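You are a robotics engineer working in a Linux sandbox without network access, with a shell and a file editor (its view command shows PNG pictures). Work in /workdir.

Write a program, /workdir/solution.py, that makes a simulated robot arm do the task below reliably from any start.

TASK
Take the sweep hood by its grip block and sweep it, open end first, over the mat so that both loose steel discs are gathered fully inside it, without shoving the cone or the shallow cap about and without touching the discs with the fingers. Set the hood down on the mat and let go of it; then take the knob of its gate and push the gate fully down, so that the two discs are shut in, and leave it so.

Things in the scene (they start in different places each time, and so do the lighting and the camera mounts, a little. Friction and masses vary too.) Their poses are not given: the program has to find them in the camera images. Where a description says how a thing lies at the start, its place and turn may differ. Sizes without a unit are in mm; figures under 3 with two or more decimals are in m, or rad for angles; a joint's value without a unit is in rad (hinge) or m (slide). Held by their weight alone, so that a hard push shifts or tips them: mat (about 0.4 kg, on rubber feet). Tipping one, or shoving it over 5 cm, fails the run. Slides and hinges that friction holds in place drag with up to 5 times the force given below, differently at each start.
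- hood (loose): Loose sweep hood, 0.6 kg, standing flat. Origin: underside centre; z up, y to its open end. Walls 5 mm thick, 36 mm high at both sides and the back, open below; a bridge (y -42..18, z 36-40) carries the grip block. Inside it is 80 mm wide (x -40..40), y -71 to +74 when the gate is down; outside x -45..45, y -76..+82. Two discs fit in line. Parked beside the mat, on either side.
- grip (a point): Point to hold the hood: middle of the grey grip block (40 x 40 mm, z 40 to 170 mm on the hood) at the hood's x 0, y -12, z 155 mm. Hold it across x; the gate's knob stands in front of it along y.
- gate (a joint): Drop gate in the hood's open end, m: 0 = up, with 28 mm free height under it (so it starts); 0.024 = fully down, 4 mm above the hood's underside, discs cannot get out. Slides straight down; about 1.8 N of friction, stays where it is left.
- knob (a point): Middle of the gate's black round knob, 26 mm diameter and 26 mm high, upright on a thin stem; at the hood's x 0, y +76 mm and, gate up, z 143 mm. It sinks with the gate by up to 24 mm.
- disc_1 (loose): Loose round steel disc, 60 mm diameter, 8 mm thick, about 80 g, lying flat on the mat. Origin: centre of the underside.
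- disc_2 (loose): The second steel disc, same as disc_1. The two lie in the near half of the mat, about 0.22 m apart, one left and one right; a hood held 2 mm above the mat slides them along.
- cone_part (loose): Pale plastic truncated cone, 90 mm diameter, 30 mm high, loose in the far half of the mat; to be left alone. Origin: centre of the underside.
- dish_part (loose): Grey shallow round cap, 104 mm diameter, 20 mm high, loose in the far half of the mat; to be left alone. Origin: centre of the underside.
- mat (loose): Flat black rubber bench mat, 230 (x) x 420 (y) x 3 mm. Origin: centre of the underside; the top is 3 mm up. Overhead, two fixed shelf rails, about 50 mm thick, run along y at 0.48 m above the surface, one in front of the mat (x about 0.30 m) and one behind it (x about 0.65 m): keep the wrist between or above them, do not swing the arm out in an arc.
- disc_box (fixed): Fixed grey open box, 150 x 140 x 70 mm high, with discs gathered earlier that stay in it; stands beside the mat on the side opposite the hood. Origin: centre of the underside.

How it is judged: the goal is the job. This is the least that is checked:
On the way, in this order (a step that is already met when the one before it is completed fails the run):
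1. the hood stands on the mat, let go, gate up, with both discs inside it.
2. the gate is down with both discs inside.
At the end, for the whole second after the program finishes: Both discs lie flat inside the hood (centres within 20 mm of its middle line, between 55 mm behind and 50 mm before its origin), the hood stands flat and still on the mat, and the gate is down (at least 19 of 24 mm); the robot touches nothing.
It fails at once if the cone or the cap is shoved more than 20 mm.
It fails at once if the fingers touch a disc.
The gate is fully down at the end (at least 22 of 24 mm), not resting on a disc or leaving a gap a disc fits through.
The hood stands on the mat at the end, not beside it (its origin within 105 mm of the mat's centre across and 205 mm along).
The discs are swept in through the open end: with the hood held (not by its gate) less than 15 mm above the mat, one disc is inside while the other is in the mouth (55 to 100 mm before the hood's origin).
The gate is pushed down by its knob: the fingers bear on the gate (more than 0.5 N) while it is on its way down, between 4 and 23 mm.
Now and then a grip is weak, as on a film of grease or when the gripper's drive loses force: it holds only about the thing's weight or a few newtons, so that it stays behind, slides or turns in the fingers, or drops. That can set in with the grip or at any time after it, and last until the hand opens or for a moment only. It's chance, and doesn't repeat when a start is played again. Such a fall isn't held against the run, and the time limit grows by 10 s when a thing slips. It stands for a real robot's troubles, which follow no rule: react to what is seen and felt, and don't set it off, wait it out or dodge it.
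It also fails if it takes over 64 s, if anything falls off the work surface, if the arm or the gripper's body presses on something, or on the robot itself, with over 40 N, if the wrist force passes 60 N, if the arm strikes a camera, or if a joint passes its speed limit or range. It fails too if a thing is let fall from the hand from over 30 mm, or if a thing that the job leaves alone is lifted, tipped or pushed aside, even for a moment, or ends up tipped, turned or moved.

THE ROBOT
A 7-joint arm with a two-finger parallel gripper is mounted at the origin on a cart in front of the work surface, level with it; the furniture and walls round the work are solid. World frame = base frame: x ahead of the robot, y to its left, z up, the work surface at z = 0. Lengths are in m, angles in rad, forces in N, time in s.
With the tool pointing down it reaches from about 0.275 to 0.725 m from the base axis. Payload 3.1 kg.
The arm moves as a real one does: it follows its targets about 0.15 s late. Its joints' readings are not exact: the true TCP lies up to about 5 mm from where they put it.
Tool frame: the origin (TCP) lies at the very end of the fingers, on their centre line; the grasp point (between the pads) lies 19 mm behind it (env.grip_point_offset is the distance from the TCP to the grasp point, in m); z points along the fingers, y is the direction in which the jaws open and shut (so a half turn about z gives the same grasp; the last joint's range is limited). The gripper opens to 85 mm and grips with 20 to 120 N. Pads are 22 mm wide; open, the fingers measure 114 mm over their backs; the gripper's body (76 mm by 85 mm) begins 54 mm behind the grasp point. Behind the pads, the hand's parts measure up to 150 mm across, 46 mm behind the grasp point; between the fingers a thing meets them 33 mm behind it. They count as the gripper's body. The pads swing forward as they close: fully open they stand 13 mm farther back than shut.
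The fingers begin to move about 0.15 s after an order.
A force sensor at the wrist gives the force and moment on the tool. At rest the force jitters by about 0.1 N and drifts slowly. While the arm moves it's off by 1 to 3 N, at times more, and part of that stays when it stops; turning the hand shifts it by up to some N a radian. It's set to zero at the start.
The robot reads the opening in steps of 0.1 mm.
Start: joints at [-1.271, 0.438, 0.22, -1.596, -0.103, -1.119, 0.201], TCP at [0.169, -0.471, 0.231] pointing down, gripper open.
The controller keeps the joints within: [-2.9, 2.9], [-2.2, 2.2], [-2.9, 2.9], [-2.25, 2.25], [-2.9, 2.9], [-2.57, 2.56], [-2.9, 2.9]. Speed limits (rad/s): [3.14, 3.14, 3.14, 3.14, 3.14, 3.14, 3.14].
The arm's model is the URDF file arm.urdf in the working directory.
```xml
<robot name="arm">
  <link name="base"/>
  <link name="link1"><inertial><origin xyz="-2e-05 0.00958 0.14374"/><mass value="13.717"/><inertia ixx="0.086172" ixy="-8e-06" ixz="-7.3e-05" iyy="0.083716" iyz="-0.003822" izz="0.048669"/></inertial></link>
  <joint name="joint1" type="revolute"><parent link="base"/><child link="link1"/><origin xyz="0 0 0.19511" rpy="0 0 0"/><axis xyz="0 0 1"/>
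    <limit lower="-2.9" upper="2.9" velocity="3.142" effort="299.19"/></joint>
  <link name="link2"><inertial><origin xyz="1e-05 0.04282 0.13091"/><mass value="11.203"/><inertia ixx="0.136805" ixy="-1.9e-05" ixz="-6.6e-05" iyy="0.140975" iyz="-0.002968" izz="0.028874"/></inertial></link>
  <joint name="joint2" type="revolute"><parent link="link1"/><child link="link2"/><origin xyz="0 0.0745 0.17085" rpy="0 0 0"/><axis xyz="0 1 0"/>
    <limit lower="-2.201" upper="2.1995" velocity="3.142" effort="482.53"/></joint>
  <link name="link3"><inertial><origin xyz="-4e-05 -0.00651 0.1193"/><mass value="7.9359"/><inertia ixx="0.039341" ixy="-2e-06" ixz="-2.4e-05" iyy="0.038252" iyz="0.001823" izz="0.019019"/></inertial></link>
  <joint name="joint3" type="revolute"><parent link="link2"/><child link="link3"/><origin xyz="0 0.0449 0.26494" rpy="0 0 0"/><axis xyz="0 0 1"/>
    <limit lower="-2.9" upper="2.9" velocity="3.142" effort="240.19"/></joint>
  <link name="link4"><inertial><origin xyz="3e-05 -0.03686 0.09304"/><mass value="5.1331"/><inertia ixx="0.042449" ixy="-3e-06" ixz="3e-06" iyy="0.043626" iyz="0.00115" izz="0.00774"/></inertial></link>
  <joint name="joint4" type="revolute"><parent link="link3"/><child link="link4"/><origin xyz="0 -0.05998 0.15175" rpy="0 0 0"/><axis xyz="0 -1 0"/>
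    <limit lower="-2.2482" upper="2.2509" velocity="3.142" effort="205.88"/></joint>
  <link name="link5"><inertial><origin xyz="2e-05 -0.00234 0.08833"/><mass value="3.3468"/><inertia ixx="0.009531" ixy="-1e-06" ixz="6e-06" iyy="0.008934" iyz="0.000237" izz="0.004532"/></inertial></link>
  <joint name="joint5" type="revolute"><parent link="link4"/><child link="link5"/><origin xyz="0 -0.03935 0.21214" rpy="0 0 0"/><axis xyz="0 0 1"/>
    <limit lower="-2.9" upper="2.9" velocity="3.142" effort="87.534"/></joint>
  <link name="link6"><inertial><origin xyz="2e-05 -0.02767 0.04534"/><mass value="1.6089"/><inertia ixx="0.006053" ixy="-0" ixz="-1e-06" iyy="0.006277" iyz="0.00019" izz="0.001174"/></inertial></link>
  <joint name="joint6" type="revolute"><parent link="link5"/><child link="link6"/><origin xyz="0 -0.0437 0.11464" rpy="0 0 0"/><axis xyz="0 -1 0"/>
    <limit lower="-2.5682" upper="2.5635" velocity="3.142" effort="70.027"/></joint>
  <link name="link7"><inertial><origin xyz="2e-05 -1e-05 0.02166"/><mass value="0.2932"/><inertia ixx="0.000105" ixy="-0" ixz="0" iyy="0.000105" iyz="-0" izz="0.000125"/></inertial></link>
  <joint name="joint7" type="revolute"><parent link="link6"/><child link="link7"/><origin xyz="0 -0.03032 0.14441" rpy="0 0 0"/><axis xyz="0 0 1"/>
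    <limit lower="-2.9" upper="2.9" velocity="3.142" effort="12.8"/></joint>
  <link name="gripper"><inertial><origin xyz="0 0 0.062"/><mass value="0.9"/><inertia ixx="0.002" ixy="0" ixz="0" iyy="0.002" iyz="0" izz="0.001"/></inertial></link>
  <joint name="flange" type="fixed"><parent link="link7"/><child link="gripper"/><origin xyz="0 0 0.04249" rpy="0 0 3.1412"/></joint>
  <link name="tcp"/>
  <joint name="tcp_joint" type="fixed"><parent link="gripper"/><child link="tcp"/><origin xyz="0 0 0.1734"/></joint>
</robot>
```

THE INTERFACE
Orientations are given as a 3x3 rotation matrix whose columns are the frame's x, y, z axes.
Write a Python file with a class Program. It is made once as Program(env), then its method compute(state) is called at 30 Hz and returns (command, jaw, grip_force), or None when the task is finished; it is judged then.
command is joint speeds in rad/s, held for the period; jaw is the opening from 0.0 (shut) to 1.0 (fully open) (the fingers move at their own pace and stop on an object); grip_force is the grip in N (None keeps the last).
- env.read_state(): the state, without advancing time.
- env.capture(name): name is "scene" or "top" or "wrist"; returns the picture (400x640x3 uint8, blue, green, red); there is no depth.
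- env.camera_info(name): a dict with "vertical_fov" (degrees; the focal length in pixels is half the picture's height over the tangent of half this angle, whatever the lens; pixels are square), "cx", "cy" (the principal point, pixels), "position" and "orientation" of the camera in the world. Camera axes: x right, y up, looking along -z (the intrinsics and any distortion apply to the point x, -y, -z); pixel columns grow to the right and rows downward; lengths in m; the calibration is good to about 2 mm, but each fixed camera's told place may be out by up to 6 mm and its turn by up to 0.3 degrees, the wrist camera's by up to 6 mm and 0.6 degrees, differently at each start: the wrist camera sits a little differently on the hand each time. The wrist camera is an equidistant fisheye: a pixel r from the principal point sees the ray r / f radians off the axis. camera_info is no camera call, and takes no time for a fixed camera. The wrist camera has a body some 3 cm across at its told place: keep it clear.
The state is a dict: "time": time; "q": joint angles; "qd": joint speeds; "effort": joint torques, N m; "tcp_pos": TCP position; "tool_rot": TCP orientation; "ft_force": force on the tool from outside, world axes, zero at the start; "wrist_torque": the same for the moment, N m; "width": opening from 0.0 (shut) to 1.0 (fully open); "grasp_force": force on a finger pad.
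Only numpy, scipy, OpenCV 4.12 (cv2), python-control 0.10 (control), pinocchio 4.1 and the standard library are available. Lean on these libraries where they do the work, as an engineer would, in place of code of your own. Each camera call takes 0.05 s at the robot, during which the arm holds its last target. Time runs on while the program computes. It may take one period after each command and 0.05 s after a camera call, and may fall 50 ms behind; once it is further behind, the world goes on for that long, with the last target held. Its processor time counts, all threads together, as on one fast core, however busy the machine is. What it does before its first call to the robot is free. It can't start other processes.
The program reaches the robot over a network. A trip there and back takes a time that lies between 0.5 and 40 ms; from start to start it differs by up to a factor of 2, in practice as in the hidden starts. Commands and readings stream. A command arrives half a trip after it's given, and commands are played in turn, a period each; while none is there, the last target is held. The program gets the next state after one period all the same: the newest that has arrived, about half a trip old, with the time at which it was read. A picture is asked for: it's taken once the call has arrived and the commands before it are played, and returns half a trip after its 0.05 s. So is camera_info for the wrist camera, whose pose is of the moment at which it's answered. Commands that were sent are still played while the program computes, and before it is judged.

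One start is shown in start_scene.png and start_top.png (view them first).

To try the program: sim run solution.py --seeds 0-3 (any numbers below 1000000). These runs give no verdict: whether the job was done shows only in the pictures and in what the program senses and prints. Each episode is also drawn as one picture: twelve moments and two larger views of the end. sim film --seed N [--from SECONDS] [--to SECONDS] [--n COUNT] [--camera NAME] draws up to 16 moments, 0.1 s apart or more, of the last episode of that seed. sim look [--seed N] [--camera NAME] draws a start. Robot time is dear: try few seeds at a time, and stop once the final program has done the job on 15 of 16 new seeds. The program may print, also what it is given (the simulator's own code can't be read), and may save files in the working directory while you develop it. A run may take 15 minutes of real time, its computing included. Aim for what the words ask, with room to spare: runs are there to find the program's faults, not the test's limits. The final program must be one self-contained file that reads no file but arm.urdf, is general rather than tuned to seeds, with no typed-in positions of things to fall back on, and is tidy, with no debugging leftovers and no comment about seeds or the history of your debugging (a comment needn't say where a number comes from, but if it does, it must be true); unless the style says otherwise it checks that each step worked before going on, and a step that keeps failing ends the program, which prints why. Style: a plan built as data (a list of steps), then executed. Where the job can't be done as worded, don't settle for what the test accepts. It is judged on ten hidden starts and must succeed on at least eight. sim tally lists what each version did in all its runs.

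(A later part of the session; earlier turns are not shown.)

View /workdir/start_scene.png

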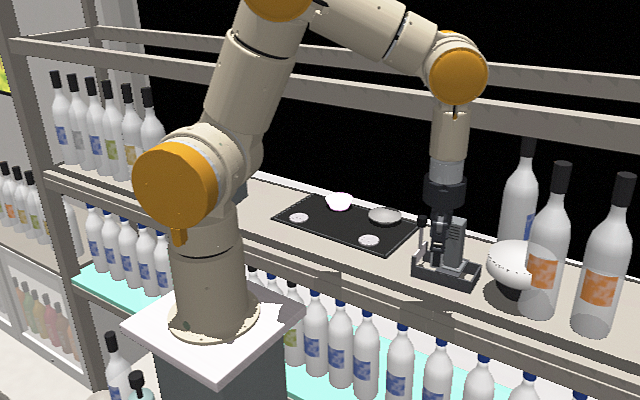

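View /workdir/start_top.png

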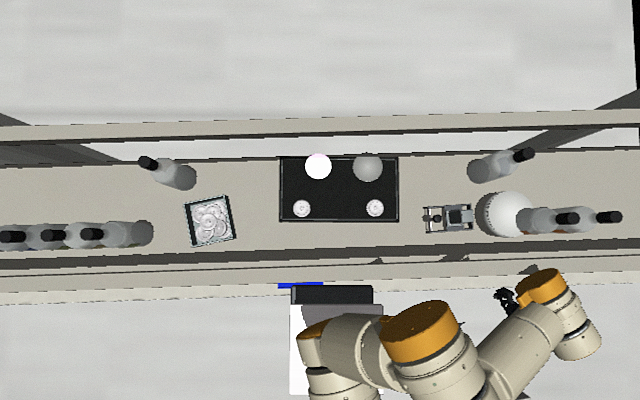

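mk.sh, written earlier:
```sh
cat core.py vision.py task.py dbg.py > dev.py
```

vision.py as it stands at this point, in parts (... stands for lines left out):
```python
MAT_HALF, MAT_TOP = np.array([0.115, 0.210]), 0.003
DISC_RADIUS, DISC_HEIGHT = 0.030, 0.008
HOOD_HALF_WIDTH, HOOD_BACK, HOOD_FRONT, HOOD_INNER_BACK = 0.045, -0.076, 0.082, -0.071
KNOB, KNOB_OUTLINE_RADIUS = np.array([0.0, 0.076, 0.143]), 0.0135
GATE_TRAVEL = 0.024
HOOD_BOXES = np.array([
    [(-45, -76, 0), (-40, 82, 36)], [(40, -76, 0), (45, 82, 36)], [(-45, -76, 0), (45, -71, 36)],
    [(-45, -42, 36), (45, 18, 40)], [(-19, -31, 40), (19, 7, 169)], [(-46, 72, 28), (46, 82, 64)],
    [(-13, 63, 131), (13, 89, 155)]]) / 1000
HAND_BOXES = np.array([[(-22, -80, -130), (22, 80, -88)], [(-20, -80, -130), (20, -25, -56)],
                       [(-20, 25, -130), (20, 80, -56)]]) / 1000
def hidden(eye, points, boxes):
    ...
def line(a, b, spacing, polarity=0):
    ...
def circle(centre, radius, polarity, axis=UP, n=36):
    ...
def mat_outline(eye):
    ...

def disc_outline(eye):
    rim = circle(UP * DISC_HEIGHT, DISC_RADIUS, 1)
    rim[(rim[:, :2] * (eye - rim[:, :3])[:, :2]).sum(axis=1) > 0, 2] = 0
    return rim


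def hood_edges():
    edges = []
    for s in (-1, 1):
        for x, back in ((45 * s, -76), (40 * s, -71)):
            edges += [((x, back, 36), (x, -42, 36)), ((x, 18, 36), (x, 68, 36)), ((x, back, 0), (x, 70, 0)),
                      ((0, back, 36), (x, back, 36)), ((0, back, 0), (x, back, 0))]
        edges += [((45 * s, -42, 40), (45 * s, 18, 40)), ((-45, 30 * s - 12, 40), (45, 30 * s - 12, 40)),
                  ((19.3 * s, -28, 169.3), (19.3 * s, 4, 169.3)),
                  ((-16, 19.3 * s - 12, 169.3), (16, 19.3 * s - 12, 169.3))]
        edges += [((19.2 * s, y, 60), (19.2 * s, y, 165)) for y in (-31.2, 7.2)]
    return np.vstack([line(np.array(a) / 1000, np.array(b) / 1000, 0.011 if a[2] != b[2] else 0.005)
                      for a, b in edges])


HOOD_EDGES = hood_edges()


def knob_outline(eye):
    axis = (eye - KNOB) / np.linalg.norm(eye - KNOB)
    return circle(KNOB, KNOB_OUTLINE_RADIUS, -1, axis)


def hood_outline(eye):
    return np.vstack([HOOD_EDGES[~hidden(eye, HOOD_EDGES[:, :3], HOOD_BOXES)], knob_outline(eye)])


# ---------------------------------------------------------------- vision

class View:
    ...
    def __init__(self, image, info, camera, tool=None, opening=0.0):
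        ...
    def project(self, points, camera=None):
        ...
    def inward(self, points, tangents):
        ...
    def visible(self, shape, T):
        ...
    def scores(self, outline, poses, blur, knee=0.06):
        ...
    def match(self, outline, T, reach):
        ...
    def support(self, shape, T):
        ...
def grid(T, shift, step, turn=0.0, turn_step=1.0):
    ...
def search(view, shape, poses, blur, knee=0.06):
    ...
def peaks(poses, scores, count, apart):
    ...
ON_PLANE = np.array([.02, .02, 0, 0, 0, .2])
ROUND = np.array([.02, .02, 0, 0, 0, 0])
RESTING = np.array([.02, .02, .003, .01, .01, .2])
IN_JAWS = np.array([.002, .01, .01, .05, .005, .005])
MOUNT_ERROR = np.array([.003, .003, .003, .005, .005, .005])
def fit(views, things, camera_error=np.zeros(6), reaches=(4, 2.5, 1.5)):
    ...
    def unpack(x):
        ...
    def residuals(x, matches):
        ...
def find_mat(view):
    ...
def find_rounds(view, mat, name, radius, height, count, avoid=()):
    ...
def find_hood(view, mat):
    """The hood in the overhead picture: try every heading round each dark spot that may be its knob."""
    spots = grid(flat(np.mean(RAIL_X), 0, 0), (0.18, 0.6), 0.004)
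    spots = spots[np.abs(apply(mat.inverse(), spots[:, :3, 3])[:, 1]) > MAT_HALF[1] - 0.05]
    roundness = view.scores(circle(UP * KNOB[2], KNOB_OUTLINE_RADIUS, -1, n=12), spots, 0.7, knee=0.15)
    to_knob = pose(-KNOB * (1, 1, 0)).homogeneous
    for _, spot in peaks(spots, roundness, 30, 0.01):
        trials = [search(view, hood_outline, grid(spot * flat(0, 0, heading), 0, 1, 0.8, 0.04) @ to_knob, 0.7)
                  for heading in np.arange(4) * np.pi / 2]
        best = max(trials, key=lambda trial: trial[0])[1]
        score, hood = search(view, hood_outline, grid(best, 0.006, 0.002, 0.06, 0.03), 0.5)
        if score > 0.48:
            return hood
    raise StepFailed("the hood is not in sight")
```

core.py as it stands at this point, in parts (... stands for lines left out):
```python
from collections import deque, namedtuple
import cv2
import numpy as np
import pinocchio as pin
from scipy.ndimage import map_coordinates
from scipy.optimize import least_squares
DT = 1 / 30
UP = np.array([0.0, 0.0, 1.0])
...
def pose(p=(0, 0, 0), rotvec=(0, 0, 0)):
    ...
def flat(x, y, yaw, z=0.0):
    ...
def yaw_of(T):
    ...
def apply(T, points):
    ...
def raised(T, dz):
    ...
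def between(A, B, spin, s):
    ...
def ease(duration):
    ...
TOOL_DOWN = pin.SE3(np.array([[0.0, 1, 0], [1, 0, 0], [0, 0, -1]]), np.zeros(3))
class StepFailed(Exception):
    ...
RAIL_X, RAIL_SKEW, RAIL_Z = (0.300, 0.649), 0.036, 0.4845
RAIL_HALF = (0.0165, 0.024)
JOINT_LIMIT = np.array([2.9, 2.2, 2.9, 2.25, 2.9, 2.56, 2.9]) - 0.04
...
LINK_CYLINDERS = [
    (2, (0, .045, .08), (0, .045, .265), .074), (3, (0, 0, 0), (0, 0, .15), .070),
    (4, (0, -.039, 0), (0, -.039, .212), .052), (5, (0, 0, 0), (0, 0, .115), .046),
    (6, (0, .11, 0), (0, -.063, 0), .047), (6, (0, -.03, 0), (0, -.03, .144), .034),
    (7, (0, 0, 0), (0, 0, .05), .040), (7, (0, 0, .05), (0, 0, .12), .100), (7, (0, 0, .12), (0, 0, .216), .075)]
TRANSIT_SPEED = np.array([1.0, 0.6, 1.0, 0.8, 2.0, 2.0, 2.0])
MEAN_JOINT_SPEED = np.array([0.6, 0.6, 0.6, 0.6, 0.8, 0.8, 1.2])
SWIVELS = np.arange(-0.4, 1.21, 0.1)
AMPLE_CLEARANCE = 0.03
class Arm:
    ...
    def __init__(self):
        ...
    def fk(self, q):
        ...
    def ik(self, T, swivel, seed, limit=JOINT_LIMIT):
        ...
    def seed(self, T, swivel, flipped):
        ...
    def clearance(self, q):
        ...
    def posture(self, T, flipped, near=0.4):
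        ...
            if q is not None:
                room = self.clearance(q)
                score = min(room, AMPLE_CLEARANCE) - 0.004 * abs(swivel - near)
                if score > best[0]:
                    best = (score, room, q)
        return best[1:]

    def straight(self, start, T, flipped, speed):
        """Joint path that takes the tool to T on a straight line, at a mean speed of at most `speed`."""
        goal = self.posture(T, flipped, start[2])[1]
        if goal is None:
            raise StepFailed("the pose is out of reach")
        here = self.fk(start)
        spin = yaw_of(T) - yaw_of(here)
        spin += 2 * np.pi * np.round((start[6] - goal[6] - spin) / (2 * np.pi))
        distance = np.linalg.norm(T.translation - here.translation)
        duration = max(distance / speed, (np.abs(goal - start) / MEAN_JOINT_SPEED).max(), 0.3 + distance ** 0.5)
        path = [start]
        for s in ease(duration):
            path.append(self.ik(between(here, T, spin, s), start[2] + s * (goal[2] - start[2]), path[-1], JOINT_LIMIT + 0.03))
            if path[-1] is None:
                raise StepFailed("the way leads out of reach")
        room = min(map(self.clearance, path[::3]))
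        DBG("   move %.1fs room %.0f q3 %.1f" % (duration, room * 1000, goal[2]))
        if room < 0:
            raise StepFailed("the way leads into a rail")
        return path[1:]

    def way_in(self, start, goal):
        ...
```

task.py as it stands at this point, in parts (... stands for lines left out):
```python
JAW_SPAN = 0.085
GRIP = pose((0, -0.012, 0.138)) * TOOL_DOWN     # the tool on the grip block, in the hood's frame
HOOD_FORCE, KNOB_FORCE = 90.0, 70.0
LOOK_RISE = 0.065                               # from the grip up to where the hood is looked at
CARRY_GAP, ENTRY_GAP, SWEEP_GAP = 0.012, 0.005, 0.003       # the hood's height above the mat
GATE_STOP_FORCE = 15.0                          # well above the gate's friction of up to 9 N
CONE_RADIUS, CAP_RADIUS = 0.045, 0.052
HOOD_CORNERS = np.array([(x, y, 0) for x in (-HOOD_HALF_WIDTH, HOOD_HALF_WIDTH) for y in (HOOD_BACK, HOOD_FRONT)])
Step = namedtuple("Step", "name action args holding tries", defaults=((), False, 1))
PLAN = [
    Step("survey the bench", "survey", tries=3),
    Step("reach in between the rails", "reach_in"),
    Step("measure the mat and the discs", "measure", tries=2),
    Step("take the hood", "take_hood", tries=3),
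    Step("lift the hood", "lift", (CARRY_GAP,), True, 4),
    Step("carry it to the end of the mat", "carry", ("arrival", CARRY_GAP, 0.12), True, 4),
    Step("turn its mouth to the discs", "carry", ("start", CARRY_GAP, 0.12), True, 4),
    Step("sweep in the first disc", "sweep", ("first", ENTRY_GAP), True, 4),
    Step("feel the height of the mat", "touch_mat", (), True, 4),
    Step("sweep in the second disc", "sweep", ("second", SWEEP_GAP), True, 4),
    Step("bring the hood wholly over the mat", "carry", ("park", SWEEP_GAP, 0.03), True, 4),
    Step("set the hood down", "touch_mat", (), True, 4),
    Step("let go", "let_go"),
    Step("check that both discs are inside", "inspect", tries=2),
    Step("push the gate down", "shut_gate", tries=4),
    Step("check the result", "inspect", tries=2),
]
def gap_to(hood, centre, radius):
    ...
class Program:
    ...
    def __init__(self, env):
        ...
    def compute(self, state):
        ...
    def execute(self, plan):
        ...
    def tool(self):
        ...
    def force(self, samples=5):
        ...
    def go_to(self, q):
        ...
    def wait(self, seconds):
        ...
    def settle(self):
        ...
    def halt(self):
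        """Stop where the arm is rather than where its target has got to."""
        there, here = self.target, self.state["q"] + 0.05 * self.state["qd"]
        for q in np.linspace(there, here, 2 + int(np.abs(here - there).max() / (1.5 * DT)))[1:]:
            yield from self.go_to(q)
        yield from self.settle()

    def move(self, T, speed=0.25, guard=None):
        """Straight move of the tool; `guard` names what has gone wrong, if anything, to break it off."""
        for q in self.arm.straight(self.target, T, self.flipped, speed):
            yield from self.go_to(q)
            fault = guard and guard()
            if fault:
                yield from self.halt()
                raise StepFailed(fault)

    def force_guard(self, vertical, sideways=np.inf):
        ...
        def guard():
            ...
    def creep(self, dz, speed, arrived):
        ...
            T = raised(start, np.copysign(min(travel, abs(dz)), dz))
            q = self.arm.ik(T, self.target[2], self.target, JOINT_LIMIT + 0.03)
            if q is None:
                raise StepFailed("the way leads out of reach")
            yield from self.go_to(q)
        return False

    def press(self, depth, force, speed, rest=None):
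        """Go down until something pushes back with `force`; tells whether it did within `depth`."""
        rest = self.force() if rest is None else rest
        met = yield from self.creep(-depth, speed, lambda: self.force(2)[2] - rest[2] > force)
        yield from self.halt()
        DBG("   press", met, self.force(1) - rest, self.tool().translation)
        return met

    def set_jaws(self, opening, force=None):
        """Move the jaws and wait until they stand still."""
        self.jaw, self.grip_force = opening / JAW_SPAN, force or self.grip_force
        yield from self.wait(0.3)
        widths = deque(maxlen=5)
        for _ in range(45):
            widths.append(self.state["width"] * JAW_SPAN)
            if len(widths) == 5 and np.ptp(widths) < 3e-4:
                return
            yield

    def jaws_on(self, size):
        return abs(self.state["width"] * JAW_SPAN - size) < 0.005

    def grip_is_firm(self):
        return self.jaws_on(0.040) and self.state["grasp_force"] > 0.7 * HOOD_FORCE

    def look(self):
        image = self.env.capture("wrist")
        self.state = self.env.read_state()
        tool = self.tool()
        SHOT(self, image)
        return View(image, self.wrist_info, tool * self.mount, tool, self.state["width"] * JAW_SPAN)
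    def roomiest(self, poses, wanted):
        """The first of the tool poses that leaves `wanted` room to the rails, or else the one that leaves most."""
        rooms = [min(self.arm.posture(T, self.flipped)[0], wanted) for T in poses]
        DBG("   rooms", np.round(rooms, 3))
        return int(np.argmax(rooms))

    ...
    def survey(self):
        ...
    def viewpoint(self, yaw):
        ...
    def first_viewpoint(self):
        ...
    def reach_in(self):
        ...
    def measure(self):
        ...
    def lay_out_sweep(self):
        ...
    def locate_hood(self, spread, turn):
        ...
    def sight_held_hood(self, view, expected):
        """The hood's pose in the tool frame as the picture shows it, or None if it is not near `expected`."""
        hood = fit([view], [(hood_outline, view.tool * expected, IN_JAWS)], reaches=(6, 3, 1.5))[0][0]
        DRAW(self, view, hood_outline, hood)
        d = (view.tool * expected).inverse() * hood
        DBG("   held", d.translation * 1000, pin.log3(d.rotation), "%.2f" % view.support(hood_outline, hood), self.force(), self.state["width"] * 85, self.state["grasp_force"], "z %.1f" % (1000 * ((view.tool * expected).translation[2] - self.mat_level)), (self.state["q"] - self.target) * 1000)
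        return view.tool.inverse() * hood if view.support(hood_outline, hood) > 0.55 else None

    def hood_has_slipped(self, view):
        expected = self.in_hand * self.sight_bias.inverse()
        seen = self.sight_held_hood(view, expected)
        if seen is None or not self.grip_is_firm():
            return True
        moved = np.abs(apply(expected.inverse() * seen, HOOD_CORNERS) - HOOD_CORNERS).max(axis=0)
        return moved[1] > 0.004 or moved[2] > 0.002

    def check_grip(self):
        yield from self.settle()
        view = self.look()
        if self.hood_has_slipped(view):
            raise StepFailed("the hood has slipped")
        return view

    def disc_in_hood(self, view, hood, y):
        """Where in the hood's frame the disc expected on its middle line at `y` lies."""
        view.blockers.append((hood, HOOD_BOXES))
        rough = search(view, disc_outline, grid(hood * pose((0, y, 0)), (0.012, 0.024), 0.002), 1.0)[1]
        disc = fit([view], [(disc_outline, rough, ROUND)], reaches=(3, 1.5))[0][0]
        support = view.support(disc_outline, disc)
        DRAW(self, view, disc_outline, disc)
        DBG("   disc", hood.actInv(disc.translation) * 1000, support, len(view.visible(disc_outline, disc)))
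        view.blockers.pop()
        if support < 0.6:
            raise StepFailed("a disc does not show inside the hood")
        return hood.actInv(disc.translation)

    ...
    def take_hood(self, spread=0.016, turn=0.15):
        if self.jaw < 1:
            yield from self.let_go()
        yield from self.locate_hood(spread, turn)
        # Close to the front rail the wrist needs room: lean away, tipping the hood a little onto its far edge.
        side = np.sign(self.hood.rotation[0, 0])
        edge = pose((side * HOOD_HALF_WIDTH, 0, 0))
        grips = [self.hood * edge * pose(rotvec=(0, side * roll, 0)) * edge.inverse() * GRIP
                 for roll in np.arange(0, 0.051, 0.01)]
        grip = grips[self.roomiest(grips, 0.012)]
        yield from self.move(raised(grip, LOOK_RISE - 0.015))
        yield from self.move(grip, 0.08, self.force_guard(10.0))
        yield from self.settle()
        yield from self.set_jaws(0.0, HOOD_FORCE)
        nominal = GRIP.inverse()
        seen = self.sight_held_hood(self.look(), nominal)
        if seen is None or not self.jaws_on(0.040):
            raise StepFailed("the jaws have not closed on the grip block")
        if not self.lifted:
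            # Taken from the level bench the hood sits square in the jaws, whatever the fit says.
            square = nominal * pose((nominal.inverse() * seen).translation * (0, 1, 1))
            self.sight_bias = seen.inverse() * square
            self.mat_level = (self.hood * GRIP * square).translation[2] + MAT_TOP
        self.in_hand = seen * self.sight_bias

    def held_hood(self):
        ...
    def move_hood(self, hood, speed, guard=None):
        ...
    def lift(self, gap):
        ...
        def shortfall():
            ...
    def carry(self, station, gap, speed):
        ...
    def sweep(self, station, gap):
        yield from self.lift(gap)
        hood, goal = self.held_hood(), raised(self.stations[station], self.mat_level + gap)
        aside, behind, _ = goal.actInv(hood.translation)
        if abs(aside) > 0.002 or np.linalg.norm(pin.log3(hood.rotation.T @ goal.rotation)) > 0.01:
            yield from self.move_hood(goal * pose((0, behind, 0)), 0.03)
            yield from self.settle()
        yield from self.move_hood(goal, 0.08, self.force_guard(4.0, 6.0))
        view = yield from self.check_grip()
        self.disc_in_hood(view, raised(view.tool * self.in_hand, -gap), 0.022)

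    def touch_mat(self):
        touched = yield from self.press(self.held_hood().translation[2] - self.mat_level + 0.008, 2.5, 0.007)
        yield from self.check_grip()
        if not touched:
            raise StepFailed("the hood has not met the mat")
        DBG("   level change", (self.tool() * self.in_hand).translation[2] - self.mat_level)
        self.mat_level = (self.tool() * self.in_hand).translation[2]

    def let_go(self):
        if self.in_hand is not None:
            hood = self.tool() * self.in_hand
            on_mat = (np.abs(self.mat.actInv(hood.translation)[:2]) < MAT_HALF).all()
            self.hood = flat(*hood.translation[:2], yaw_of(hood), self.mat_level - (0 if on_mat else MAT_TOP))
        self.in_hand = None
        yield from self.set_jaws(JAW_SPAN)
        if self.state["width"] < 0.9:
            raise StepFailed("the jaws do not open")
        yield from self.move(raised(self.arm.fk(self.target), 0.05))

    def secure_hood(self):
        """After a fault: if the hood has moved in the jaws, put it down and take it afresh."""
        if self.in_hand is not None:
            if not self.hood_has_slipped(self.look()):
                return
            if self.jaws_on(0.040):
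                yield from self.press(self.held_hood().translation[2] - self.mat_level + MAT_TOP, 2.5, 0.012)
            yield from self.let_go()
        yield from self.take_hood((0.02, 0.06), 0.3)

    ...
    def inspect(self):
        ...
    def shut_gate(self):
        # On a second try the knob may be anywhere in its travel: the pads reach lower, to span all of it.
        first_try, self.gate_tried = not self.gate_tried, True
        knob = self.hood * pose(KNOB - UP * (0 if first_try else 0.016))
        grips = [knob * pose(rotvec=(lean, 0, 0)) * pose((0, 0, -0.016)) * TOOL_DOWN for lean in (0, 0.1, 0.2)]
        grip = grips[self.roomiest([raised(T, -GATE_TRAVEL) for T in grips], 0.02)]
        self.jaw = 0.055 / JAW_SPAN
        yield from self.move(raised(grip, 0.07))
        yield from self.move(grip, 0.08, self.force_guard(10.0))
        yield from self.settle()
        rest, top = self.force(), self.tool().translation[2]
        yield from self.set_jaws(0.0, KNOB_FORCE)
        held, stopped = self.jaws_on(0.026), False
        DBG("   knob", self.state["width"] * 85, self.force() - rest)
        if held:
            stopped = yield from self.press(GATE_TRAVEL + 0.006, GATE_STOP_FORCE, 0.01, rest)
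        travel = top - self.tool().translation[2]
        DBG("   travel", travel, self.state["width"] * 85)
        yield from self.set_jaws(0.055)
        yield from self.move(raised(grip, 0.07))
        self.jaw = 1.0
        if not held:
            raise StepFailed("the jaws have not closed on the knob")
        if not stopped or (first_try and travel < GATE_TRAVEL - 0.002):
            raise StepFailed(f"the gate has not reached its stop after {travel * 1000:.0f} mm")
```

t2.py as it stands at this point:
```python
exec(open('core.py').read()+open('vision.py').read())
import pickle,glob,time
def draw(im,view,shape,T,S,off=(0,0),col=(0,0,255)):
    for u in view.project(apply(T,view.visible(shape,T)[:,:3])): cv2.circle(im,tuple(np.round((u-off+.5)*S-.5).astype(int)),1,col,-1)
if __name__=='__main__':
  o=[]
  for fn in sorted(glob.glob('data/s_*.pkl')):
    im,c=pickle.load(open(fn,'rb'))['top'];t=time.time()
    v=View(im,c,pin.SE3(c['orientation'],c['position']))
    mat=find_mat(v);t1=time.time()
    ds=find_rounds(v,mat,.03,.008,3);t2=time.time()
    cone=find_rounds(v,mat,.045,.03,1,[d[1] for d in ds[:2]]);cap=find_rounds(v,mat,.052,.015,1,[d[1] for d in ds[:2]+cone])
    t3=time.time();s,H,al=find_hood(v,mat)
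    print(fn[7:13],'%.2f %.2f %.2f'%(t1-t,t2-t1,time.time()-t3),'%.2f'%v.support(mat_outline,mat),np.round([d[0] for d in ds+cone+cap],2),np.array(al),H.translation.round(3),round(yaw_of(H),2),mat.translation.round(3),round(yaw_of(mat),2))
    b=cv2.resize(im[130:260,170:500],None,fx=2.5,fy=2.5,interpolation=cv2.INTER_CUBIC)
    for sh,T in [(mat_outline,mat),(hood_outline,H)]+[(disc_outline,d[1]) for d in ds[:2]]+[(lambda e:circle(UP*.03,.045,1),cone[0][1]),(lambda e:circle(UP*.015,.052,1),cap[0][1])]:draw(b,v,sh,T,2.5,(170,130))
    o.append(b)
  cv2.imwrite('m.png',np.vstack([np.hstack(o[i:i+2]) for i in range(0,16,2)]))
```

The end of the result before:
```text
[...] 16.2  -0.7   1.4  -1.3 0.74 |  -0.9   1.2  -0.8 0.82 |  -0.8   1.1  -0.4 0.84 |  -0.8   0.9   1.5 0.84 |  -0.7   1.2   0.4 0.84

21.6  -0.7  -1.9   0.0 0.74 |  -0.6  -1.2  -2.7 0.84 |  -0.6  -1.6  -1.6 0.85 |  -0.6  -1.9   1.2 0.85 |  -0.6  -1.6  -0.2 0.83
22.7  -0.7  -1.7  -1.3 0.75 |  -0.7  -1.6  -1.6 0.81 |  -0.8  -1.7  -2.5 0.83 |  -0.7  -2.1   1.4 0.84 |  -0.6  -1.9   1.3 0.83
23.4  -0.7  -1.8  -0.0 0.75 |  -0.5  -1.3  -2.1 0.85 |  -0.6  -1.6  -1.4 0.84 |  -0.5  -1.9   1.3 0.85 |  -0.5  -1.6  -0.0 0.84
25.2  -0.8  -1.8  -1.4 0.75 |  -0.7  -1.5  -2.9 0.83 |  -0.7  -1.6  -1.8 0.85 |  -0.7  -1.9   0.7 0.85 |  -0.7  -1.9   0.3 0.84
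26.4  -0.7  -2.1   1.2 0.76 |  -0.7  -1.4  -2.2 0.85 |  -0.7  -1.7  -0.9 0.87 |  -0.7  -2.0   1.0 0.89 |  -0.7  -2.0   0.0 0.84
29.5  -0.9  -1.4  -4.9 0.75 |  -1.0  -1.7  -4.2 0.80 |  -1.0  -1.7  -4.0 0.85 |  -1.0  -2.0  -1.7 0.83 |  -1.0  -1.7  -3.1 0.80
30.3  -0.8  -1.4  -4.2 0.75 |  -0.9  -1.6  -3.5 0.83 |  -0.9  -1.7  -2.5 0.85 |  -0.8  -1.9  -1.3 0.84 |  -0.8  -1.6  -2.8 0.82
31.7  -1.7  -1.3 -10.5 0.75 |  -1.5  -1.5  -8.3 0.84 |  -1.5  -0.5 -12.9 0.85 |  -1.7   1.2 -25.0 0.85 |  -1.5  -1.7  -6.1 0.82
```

```bash
cd /workdir; python3 - <<'E'
s=open('vision.py').read()
a=s.index("def hood_edges");b=s.index("HOOD_EDGES = ")
s=s[:a]+'''def hood_edges():
    edges = []      # two ends and the spacing of the points, in mm
    block = 19.3    # the grip block's half width at its rounded corners
    top = 150 + block
    for s in (-1, 1):
        for x, back in ((45 * s, -76), (40 * s, -71)):
            edges += [((x, back, 36), (x, -42, 36), 5), ((x, 18, 36), (x, 68, 36), 5), ((x, back, 0), (x, 70, 0), 8),
                      ((0, back, 36), (x, back, 36), 5), ((0, back, 0), (x, back, 0), 5)]
        edges += [((45 * s, -42, 40), (45 * s, 18, 40), 4), ((-45, 30 * s - 12, 40), (45, 30 * s - 12, 40), 3),
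                  ((block * s, -28, top), (block * s, 4, top), 2),
                  ((-16, block * s - 12, top), (16, block * s - 12, top), 3 + s)]
        edges += [((block * s, y, 60), (block * s, y, 165), 8) for y in (-12 - block, -12 + block)]
    return np.vstack([line(np.array(a) / 1000, np.array(b) / 1000, spacing / 1000) for a, b, spacing in edges])


'''+s[b:]
s=s.replace('''def knob_outline(eye):
    axis = (eye - KNOB) / np.linalg.norm(eye - KNOB)
    return circle(KNOB, KNOB_OUTLINE_RADIUS, -1, axis)


''','').replace('''    return np.vstack([HOOD_EDGES[~hidden(eye, HOOD_EDGES[:, :3], HOOD_BOXES)], knob_outline(eye)])''','''    knob = circle(KNOB, KNOB_OUTLINE_RADIUS, -1, (eye - KNOB) / np.linalg.norm(eye - KNOB), n=12)
    return np.vstack([HOOD_EDGES[~hidden(eye, HOOD_EDGES[:, :3], HOOD_BOXES)], knob])''')
s=s.replace("            return hood\n","            print(score)\n            return hood\n")
open('vision.py','w').write(s)
s=open('core.py').read()
s=s.replace("def straight(self, start, T, flipped, speed):","def straight(self, start, T, flipped, speed, swivel=None):")
s=s.replace("        goal = self.posture(T, flipped, start[2])[1]\n","        goal = self.posture(T, flipped, start[2])[1] if swivel is None else self.ik(T, swivel, start)\n")
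open('core.py','w').write(s)
s=open('task.py').read()
s=s.replace("def move(self, T, speed=0.25, guard=None):","def move(self, T, speed=0.25, guard=None, swivel=None):").replace("self.flipped, speed):","self.flipped, speed, swivel):")
a=s.index("    def press(");b=s.index("    def set_jaws")
s=s[:a]+'''    def press(self, depth, force, speed, rest=None):
        """Go down until something pushes back with `force`; returns the tool's pose then, or None beyond `depth`."""
        rest = self.force() if rest is None else rest
        met = yield from self.creep(-depth, speed, lambda: self.force(1)[2] - rest[2] > force)
        contact = self.tool() if met else None
        if met:
            # Brake: the arm lags its target and would otherwise press on.
            yield from self.go_to(2 * self.state["q"] - self.target)
            yield from self.wait(0.07)
        yield from self.halt()
        DBG("   press", met, self.force(1) - rest, self.tool().translation, contact and contact.translation)
        return contact

    def descend(self, T, height):
        """Go to `height` above a tool pose, then straight down to it in the same posture."""
        q = self.arm.posture(T, self.flipped, self.target[2])[1]
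        if q is None:
            raise StepFailed("the pose is out of reach")
        yield from self.move(raised(T, height), swivel=q[2])
        yield from self.move(T, 0.08, self.force_guard(10.0), q[2])
        yield from self.settle()

    def rise(self, height):
        yield from self.move(raised(self.arm.fk(self.target), height), swivel=self.target[2])

'''+s[b:]
s=s.replace('''        grip = grips[self.roomiest(grips, 0.012)]
        yield from self.move(raised(grip, LOOK_RISE - 0.015))
        yield from self.move(grip, 0.08, self.force_guard(10.0))
        yield from self.settle()
''','''        yield from self.descend(self.roomiest(grips, 0.012), 0.05)
''').replace("return int(np.argmax(rooms))","return poses[np.argmax(rooms)]")
s=s.replace('''        grip = grips[self.roomiest([raised(T, -GATE_TRAVEL) for T in grips], 0.02)]
        self.jaw = 0.055 / JAW_SPAN
        yield from self.move(raised(grip, 0.07))
        yield from self.move(grip, 0.08, self.force_guard(10.0))
        yield from self.settle()
''','''        down = self.roomiest([raised(T, -GATE_TRAVEL) for T in grips], 0.02)
        self.jaw = 0.055 / JAW_SPAN
        yield from self.descend(raised(down, GATE_TRAVEL), 0.07)
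''')
s=s.replace("held, stopped = self.jaws_on(0.026), False","held, stop = self.jaws_on(0.026), None").replace("            stopped = yield","            stop = yield")
s=s.replace("travel = top - self.tool().translation[2]","travel = top - (stop or self.tool()).translation[2]").replace("if not stopped or","if stop is None or")
s=s.replace("yield from self.move(raised(grip, 0.07))","yield from self.rise(0.09)").replace("yield from self.move(raised(self.arm.fk(self.target), 0.05))","yield from self.rise(0.05)")
s=s.replace("touched = yield","contact = yield").replace("if not touched:","if contact is None:").replace('''(self.tool() * self.in_hand).translation[2] - self.mat_level)
        self.mat_level = (self.tool() * self.in_hand).translation[2]''','''(contact * self.in_hand).translation[2] - self.mat_level)
        self.mat_level = (contact * self.in_hand).translation[2]''')
s=s.replace("+ MAT_TOP, 2.5, 0.012)","+ MAT_TOP, 2.5, 0.009)")
s=s.replace('''        hood = fit([view], [(hood_outline, view.tool * expected, IN_JAWS)], reaches=(6, 3, 1.5))[0][0]
''','''        rough = search(view, hood_outline, (view.tool * expected).homogeneous @ SLIPS, 1.0)[1]
        hood = fit([view], [(hood_outline, rough, IN_JAWS)])[0][0]
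''').replace("moved[2] > 0.002","moved[2] > 0.0025")
s=s.replace("\nStep = ",'''# Ways the hood can sit in the jaws: slid along the pads and pitched about them.
SLIPS = np.array([(pose((0, y, 0.155 + z), (pitch, 0, 0)) * pose((0, 0, -0.155))).homogeneous
                  for z in np.linspace(-0.015, 0.006, 15) for y in np.linspace(-0.003, 0.003, 5)
                  for pitch in np.linspace(-0.036, 0.036, 7)])

Step = ''',1)
s=s.replace('''        if support < 0.6:
            raise StepFailed("a disc does not show inside the hood")
        return hood.actInv(disc.translation)
''','''        aside, ahead, _ = hood.actInv(disc.translation)
        if support < 0.6 or abs(aside) > 0.015 or abs(ahead - y) > 0.018:
            raise StepFailed("a disc does not show inside the hood")
''').replace('''def disc_in_hood(self, view, hood, y):
        """Where in the hood's frame the disc expected on its middle line at `y` lies."""''','''def check_disc(self, view, hood, y):
        """Make sure that a disc lies in the hood, near `y` on its middle line."""''').replace("disc_in_hood","check_disc")
open('task.py','w').write(s)
E
cat > t2.py <<'E'
exec(open('core.py').read()+open('vision.py').read())
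import pickle,glob,time
for fn in sorted(glob.glob('data/s_*.pkl')):
    im,c=pickle.load(open(fn,'rb'))['top'];v=View(im,c,pin.SE3(c['orientation'],c['position']))
    H=find_hood(v,find_mat(v));print(H.translation.round(3),round(yaw_of(H),2))
E
python3 t2.py | paste - -; sed -i '/print(score)/d' vision.py; sh mk.sh; sim run dev.py --seeds 1-4 > o.txt; grep -v "move\|rooms" o.txt | cut -c1-150
```

```text
0.587143447752594	[ 0.406 -0.333  0.   ] -0.09
0.5960955986527778	[ 0.401 -0.407  0.   ] 0.16
0.6343955635871416	[0.414 0.392 0.   ] -0.23
0.6118479958631469	[0.445 0.347 0.   ] -0.21
0.6577910915065366	[ 0.541 -0.318  0.   ] -0.08
0.6757979093735513	[0.448 0.444 0.   ] 0.21
0.5785492563391613	[0.44  0.403 0.   ] -0.05
0.6507425117016788	[0.435 0.43  0.   ] -0.24
0.6498730285007384	[ 0.396 -0.301  0.   ] -0.3
0.5858714313474094	[0.517 0.385 0.   ] -0.29
0.6088424787949024	[ 0.403 -0.358  0.   ] 0.26
0.5751681751976923	[ 0.519 -0.367  0.   ] -0.09
0.6093324707300815	[ 0.392 -0.342  0.   ] -0.27
0.5838524292580978	[0.527 0.375 0.   ] -0.36
0.5906645159384336	[0.442 0.401 0.   ] 0.15
0.5848204233603065	[0.439 0.346 0.   ] 0.24
seed 1: ran (29.91 s, 0.71 s of it while the program computed)
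  peaks (forces smoothed over 0.04 s; joint_speed as a share of its limit): {'wrist_N': 8.32, 'joint_speed': 0.7}
  printed:
    0.0 survey the bench
       hood [0.4403 0.4026 0.    ] -0.05 0.0004265712728135988 0.04548647850878508 True
    0.0 reach in between the rails
    4.4 measure the mat and the discs
       support [1.   0.72 0.91 0.9 ] [0.003  0.0007 0.0031] [ 0.0042 -0.0035 -0.0005]
       gap 0.03478806690235723 [0.483  0.1103 0.    ] [ 0.4798 -0.125   0.    ] -0.0663522611516876 -0.1118602030126912
    6.6 take the hood
       hood [0.0051 0.002  0.0015] [-0.0089  0.0025 -0.008 ] 0.9291338582677166
       peak [0.8 0.8 1.4]
       held [-0.6268 -1.3926  0.3327] [-0.005   0.0065 -0.001 ] 0.86 [-1.9347  6.4766  5.4364] 38.464988290398125 93.46675872802734 z -2.6 [-0.0355 -0
    10.5 lift the hood
       held [-0.1703 -0.0989  0.5025] [-0.004   0.0095 -0.0042] 0.81 [-3.2961  6.8769 -6.2261] 38.464988290398125 91.78428411483765 z 12.5 [ 0.9581 -0
    11.8 carry it to the end of the mat
       peak [-0.9  2.1  1.5]
       held [ 0.0476 -0.0991  0.2975] [-0.0025  0.0028 -0.0009] 0.86 [-3.7133  7.0842 -5.8936] 38.464988290398125 91.80484414100647 z 12.1 [ 0.5559  0
    13.4 turn its mouth to the discs
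       peak [-2.6 -8.2 -1. ]
       held [ 0.1201 -0.1773  1.1364] [-0.009   0.0089 -0.0023] 0.80 [-1.5636 -0.4023 -6.0474] 38.464988290398125 91.82214975357056 z 12.1 [-0.7008 -0
    16.4 sweep in the first disc
       held [ 0.1201 -0.1918  0.5978] [-0.0061  0.0083 -0.0015] 0.81 [-1.5322 -0.2461 -6.0606] 38.464988290398125 91.78257822990417 z 3.8 [-0.0611  2.
       peak [0.8 1.3 0.6]
       held [-0.0847 -0.3644  0.3186] [-0.0054  0.0108 -0.0035] 0.81 [-1.2728 -0.9007 -5.9797] 38.464988290398125 91.77197456359863 z 4.9 [ 0.7422  0.
       disc [-1.4254 25.1613 -0.    ] 1.0 23
    19.2 feel the height of the mat
       press True [ 0.3406  3.3185 12.0649] [0.4843 0.1466 0.1429] [0.4841 0.1462 0.1433]
       held [0.345  0.7222 0.2798] [0.0026 0.0004 0.0011] 0.88 [-1.0468  2.1801  6.3404] 38.464988290398125 93.37815642356873 z 1.9 [ 0.175  -0.4273 -
       level change 0.002311081098309328
    20.8 sweep in the second disc
       held [ 0.0021 -0.3897  0.249 ] [-0.0056  0.0055  0.0002] 0.89 [-1.2376 -0.5292 -5.8799] 38.464988290398125 91.6763162612915 z 3.6 [-0.635  -0.8
       peak [ 0.8  1.5 -0.7]
       held [ 0.1862 -0.8138  0.5725] [-0.0089  0.0079 -0.0003] 0.81 [-0.9823  0.817  -5.7586] 38.464988290398125 91.68685913085938 z 2.9 [ 0.2027  0.
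       disc [ 0.2891 17.4135 -0.    ] 1.0 21
    25.4 bring the hood wholly over the mat
       peak [-0.4  0.4 -0.3]
       held [ 0.1079 -0.3377 -0.0427] [-0.0025  0.0015  0.0009] 0.85 [-0.9292 -0.4152 -6.3114] 38.464988290398125 91.72744989395142 z 2.8 [-0.957   0.
    26.4 set the hood down
       press True [-1.6322  2.5471  8.9649] [ 0.4847 -0.0982  0.1427] [ 0.4846 -0.0985  0.143 ]
       held [0.3661 0.1502 0.0443] [ 0.0009 -0.0005  0.001 ] 0.84 [-2.4149  2.2517  2.8894] 38.464988290398125 92.95230388641357 z -0.6 [-0.2065 -0.16
       level change -0.00027898765626641064
    27.9 let go
    28.6 s, let go: the pose is out of reach
    Giving up: could not let go.
    id 943dfa
seed 2: ran (40.02 s, 0.68 s of it while the program computed)
  peaks (forces smoothed over 0.04 s; joint_speed as a share of its limit): {'wrist_N': 25.17, 'joint_speed': 0.7}
  printed:
    0.0 survey the bench
       hood [0.5171 0.3851 0.    ] -0.29000000000000004 0.030818214420016407 -0.014474812810652701 False
    0.0 reach in between the rails
    3.6 measure the mat and the discs
       support [1.   1.   0.92 0.91] [-0.0001  0.0025  0.0048] [0.002  0.0058 0.0002]
       gap 0.035822844140610995 [0.4884 0.1071 0.    ] [ 0.4771 -0.1254  0.    ] -0.05767219181185447 -0.10437546073592079
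    5.9 take the hood
       hood [0.004  0.0012 0.0021] [-0.0046 -0.0034 -0.0256] 0.9486166007905138
       peak [ 1.2 -0.5  1. ]
       held [ 0.218  -1.0795  1.1011] [-0.0064  0.0063  0.0015] 0.93 [-2.571   0.8353  0.8307] 38.57745901639344 94.01350378990173 z -2.7 [ 0.2723 -0.
    9.9 lift the hood
       held [0.0072 0.0562 0.465 ] [-0.003   0.002   0.0006] 0.89 [-1.9619  1.4656 -5.3549] 38.57745901639344 92.69574165344238 z 13.0 [-1.9909 -1.119
    11.3 carry it to the end of the mat
       peak [0.7 2.3 1.1]
       held [-0.3867 -0.0172 -0.1583] [ 0.0009  0.0033 -0.0023] 0.93 [-2.3874  1.1153 -5.6135] 38.57745901639344 92.70962119102478 z 12.0 [ 1.6783  0.
    12.8 turn its mouth to the discs
       peak [ 3.  -2.   0.9]
       held [-0.2366  0.08   -0.2242] [ 0.0013  0.0031 -0.0027] 0.92 [-0.5105 -0.5392 -5.1825] 38.57745901639344 92.79721140861511 z 12.0 [-0.5433 -0.
    15.9 sweep in the first disc
       held [-0.2303  0.0847 -0.2952] [ 0.0016  0.0038 -0.0042] 0.91 [-0.6072 -0.7235 -5.384 ] 38.57745901639344 92.77988791465759 z 3.7 [ 0.3348  2.2
       peak [ 0.8  1.5 -1. ]
       held [-0.4745 -0.23   -0.4742] [ 0.0013  0.0061 -0.0074] 0.85 [-0.6586 -0.2924 -5.2524] 38.57745901639344 92.77799963951111 z 4.9 [ 0.71    0.2
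       disc [-0.0295 25.711  -0.    ] 1.0 21
    18.7 feel the height of the mat
       press True [-0.7804  2.6748 10.2144] [0.4907 0.1435 0.142 ] [0.4903 0.1431 0.1424]
       held [0.5201 0.8916 0.6109] [0.0046 0.001  0.0017] 0.88 [-1.3778  2.575   5.1707] 38.57745901639344 94.16704416275024 z 1.0 [ 0.0958 -0.4085 -0
       level change 0.0014136622890906529
    20.3 sweep in the second disc
       held [ 0.4561 -0.1241  0.4207] [-0.0014 -0.0034  0.0047] 0.89 [-0.5105 -0.4794 -5.5557] 38.57745901639344 92.69817352294922 z 3.3 [-0.191  -0.6
       peak [-0.9  1.2  1.3]
       held [-0.2978 -0.6621 -0.6931] [-0.      0.0003 -0.0077] 0.89 [-0.3387  0.5521 -5.0429] 38.57745901639344 92.69450426101685 z 2.9 [ 0.3094  0.0
       disc [-0.622  17.7016 -0.    ] 1.0 21
    24.9 bring the hood wholly over the mat
    24.9 set the hood down
       press True [ 0.381   3.6381 11.6586] [ 0.4795 -0.0985  0.142 ] [ 0.4794 -0.0988  0.1424]
       held [0.4565 0.0593 0.3006] [-0.0007  0.0004  0.0041] 0.87 [0.0437 4.0999 6.6887] 38.57745901639344 94.32749390602112 z -0.4 [ 0.0229 -0.1769 -
       level change -5.315879754130837e-05
    26.4 let go
    27.6 check that both discs are inside
       hood [ 0.0005 -0.0001 -0.0007] [-0.0014 -0.003  -0.0001] 0.9137254901960784
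       disc [ 0.204 18.526  0.   ] 1.0 21
       disc [  2.545  -39.8843   0.    ] 1.0 17
    29.6 push the gate down
       peak [-0.6  1.8  1.2]
       knob 23.843793911007023 [0.1745 0.5668 4.8449]
       press True [-4.6035  2.111  24.5278] [ 0.476  -0.1863  0.1084] [ 0.4759 -0.1859  0.1086]
       travel 0.024360916122484366 23.843793911007023
    36.4 check the result
       hood [ 0.0001 -0.0006 -0.0018] [-0.0004 -0.0016 -0.0047] 0.9015748031496063
       disc [ 0.2395 18.9566  0.    ] 1.0 21
       disc [  2.2454 -39.4561   0.    ] 1.0 17
    Done: both discs are shut in the hood.
    id a5a0ff
seed 3: ran (37.28 s, 0.78 s of it while the program computed)
  peaks (forces smoothed over 0.04 s; joint_speed as a share of its limit): {'wrist_N': 10.62, 'joint_speed': 0.7}
  printed:
    0.0 survey the bench
       hood [0.4448 0.3472 0.    ] -0.20999999999999996 0.005053233737054857 0.05151355046508803 True
    0.0 reach in between the rails
    4.3 measure the mat and the discs
       support [1.   0.81 0.89 0.77] [-0.0011 -0.0022  0.0006] [ 0.0065 -0.0047 -0.0007]
       gap 0.024600397831413524 [0.476  0.1162 0.    ] [ 0.4794 -0.1161  0.    ] -0.06960205360923401 -0.09142741988380161
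    6.5 take the hood
       hood [ 0.0014 -0.0007  0.001 ] [-0.0092  0.0022 -0.0254] 0.9068825910931174
       peak [-0.6 -0.7  0.8]
       held [-0.3806 -1.2869 -0.0757] [-0.0047  0.0092 -0.0009] 0.87 [-0.9123 -2.0692  5.3423] 38.464988290398125 93.53140354156494 z -2.6 [-0.1733 -0
    10.5 lift the hood
       held [-0.0544  0.0817  0.4424] [-0.0024  0.0024 -0.0006] 0.87 [-2.3128 -1.2805 -6.4365] 38.464988290398125 91.87497854232788 z 12.5 [ 2.265  -1
    11.8 carry it to the end of the mat
       peak [ 1.  -1.7  1.1]
       held [ 0.0149 -3.881   1.4087] [-0.0334 -0.0007 -0.0005] 0.81 [-2.0869 -1.4188 -6.3781] 38.464988290398125 91.94846749305725 z 12.0 [-0.6091  0
    13.1 s, carry it to the end of the mat: the hood has slipped
    13.1 carry it to the end of the mat
       held [ 0.0825 -3.9799  1.1123] [-0.0324 -0.0034  0.0003] 0.81 [-2.0869 -1.4188 -6.3781] 38.464988290398125 91.94875717163086 z 12.0 [-0.5994  0
       press True [-0.4607  0.0535  7.7911] [0.4744 0.2454 0.1419] [0.4744 0.245  0.1423]
       hood [-0.0004  0.0051  0.0033] [0.0081 0.0102 0.0045] 0.8225806451612904
       peak [-0.9 -0.8 -1.2]
       held [-1.2446 -4.9239  2.5313] [-0.0277  0.0137  0.0018] 0.87 [-2.7301 -2.2359  5.3829] 38.689929742388756 90.69057941436768 z -2.7 [-0.0357 -0
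       held [ 0.0769 -0.0215  0.1088] [-0.0012  0.0001  0.0018] 0.87 [-2.0183 -1.5888 -6.36  ] 38.689929742388756 90.9380292892456 z 12.6 [ 0.9437 -1.
       peak [1.1 1.2 0.7]
       held [-0.0378 -0.8339 -0.1446] [-0.0051  0.0005 -0.0015] 0.86 [-2.1335 -1.68   -5.9715] 38.689929742388756 90.96232295036316 z 11.9 [ 0.3289  0
    21.4 turn its mouth to the discs
       peak [ 3.6  1.6 -1.1]
       held [ 0.0358  0.0295 -0.0479] [-0.0015  0.0023 -0.0049] 0.85 [-0.0845 -0.3167 -6.2372] 38.689929742388756 90.97631335258484 z 12.1 [-0.6685 -0
    24.4 sweep in the first disc
       held [ 0.0417  0.0938 -0.6456] [ 0.0025  0.0011 -0.0041] 0.83 [-0.1013 -0.064  -6.0847] 38.689929742388756 90.97302317619324 z 3.7 [-0.0395  2.
       peak [ 1.1 -1.1 -1.1]
       held [-0.0383  0.0999 -0.363 ] [ 0.0013  0.0019 -0.0024] 0.81 [ 0.1155 -0.7751 -6.2434] 38.689929742388756 90.93830108642578 z 4.8 [ 0.7582  0.
       disc [-1.1879 25.95   -0.    ] 1.0 23
    27.1 feel the height of the mat
       press True [ 0.0189  2.4504 11.1943] [0.4761 0.1521 0.1404] [0.4758 0.1516 0.1409]
       held [0.2856 0.9634 0.1165] [ 0.0049  0.0002 -0.0032] 0.82 [0.2865 1.9895 5.4184] 38.689929742388756 92.47111201286316 z 2.2 [ 0.1058 -0.4901 -
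       level change 0.0027107640594011577
    28.6 sweep in the second disc
       held [ 0.026   0.0183 -0.3477] [ 0.0007  0.0016 -0.0021] 0.83 [ 0.0697 -0.515  -5.7583] 38.689929742388756 91.08588695526123 z 5.0 [-0.599  -3.
       peak [-0.7  1.4 -1.4]
       held [ 0.1419 -0.096   0.1024] [-0.0019  0.0004 -0.0011] 0.81 [-0.24    0.6442 -5.7571] 38.689929742388756 91.020827293396 z 2.9 [ 0.2453  0.11
       disc [-0.3469 18.239  -0.    ] 1.0 21
    33.0 bring the hood wholly over the mat
       peak [-0.5 -0.8 -0.4]
       held [ 0.1689  0.1778 -0.0819] [ 0.001  -0.0001 -0.0004] 0.83 [ 0.0196 -0.712  -6.24  ] 38.689929742388756 91.00765943527222 z 2.7 [-1.1033  0.
    33.7 set the hood down
       press True [-1.1445  2.6131  7.2918] [ 0.4872 -0.0901  0.1402] [ 0.4871 -0.0903  0.1405]
       held [0.3957 0.643  0.1254] [ 0.003  -0.0005 -0.0016] 0.84 [-1.0988  1.9291  1.119 ] 38.689929742388756 92.08461999893188 z -0.7 [-0.0609 -0.23
       level change -0.00042351942511836826
    35.2 let go
    36.0 s, let go: the pose is out of reach
    Giving up: could not let go.
    id 3831a3
seed 4: ran (29.65 s, 0.59 s of it while the program computed)
  peaks (forces smoothed over 0.04 s; joint_speed as a share of its limit): {'wrist_N': 8.24, 'joint_speed': 0.7}
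  printed:
    0.0 survey the bench
       hood [0.4142 0.3916 0.    ] -0.23 -0.01127223865011466 0.04097565119780498 True
    0.0 reach in between the rails
    4.4 measure the mat and the discs
       support [1.   0.86 0.93 0.91] [-0.0015 -0.0022  0.0081] [-0.0002 -0.0044 -0.0009]
       gap 0.027321782327392997 [0.4967 0.1341 0.    ] [ 0.4916 -0.1301  0.    ] -0.04854630945814261 -0.11343665911747972
    6.6 take the hood
       hood [-0.0034  0.0051  0.0021] [-0.013   0.0003  0.0094] 0.9606299212598425
       peak [0.7 0.6 2. ]
       held [-0.6861 -1.4998  1.1525] [-0.0106  0.008  -0.0019] 0.87 [7.2661 1.4931 5.6513] 38.57745901639344 92.97277808189392 z -2.6 [-0.21   -0.524
    10.5 lift the hood
       held [ 0.1782 -0.0572 -0.0483] [-0.0002 -0.0009  0.0001] 0.89 [ 5.48    2.0199 -6.4242] 38.57745901639344 91.33555054664612 z 12.5 [ 1.4783 -1.
    11.8 carry it to the end of the mat
       peak [-0.9  1.3  1.5]
       held [-0.0182 -2.187   0.0092] [-0.0151  0.001  -0.0011] 0.91 [ 5.2756  2.8689 -5.7592] 38.57745901639344 91.46138548851013 z 12.2 [ 0.3119 -0.
    13.4 turn its mouth to the discs
       peak [-6.1 -2.2 -1.5]
       held [ 0.2841 -0.0852 -0.0663] [-0.0023 -0.0001  0.0007] 0.92 [-0.905   0.7543 -6.4158] 38.57745901639344 91.43046855926514 z 11.8 [-0.7814  0.
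    16.5 sweep in the first disc
       held [ 0.2729  0.0411 -0.5346] [ 0.0017 -0.0009  0.0002] 0.92 [-0.5747  0.942  -5.873 ] 38.57745901639344 91.37065529823303 z 3.8 [-0.0938  2.2
       peak [ 1.1  1.5 -1.5]
       held [ 0.4281 -0.6738 -0.3123] [-0.0045 -0.0014  0.0027] 0.90 [-0.3139  1.0809 -5.7741] 38.57745901639344 91.35255575180054 z 4.9 [ 0.8529  0.3
       disc [-2.0013 27.067   0.    ] 1.0 23
    19.2 feel the height of the mat
       press True [0.6081 1.1159 7.9764] [0.4981 0.1703 0.1428] [0.498  0.1697 0.1432]
       held [ 0.5238  0.3719 -0.3512] [ 0.0028 -0.0019  0.0024] 0.89 [0.3318 2.2961 2.4462] 38.57745901639344 92.54353523254395 z 1.7 [ 0.127  -0.2004
       level change 0.0021906199890365267
    20.8 sweep in the second disc
       held [ 0.3522 -0.626  -0.5085] [-0.0031 -0.0011  0.0007] 0.89 [-0.4782  1.4856 -5.9056] 38.57745901639344 91.255624294281 z 4.3 [-0.7754 -2.933
       peak [ 1.4  1.3 -0.9]
       held [ 0.2182 -1.0798 -0.3465] [-0.007  -0.0004  0.0024] 0.92 [-0.4084  2.4108 -6.2657] 38.57745901639344 91.22852683067322 z 2.9 [ 0.1341  0.1
       disc [ 0.6062 17.279   0.    ] 1.0 19
    25.5 bring the hood wholly over the mat
       peak [ 0.2 -0.1  0.2]
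       held [ 0.151  -1.3667 -0.4207] [-0.009   0.0007  0.0031] 0.91 [-0.4566  2.6539 -5.9883] 38.57745901639344 91.27614498138428 z 2.9 [-0.2628  0.1
    26.2 set the hood down
       press True [-1.0495  2.2022  6.529 ] [ 0.493  -0.1041  0.1429] [ 0.4927 -0.1042  0.1432]
       held [ 0.4058 -0.6907 -0.3598] [-0.0043 -0.001   0.0004] 0.92 [-1.4688  4.8393  0.6486] 38.57745901639344 92.2342300415039 z -0.2 [ 0.0164 -0.1
       level change -2.8617390667451392e-06
    27.7 let go
    28.3 s, let go: the pose is out of reach
    Giving up: could not let go.
    id 361052
seed 1 drawn, picture: /workdir/pics/film_27_1.png
seed 2 drawn, picture: /workdir/pics/film_27_2.png
seed 3 drawn, picture: /workdir/pics/film_27_3.png
seed 4 drawn, picture: /workdir/pics/film_27_4.png
4 run
```

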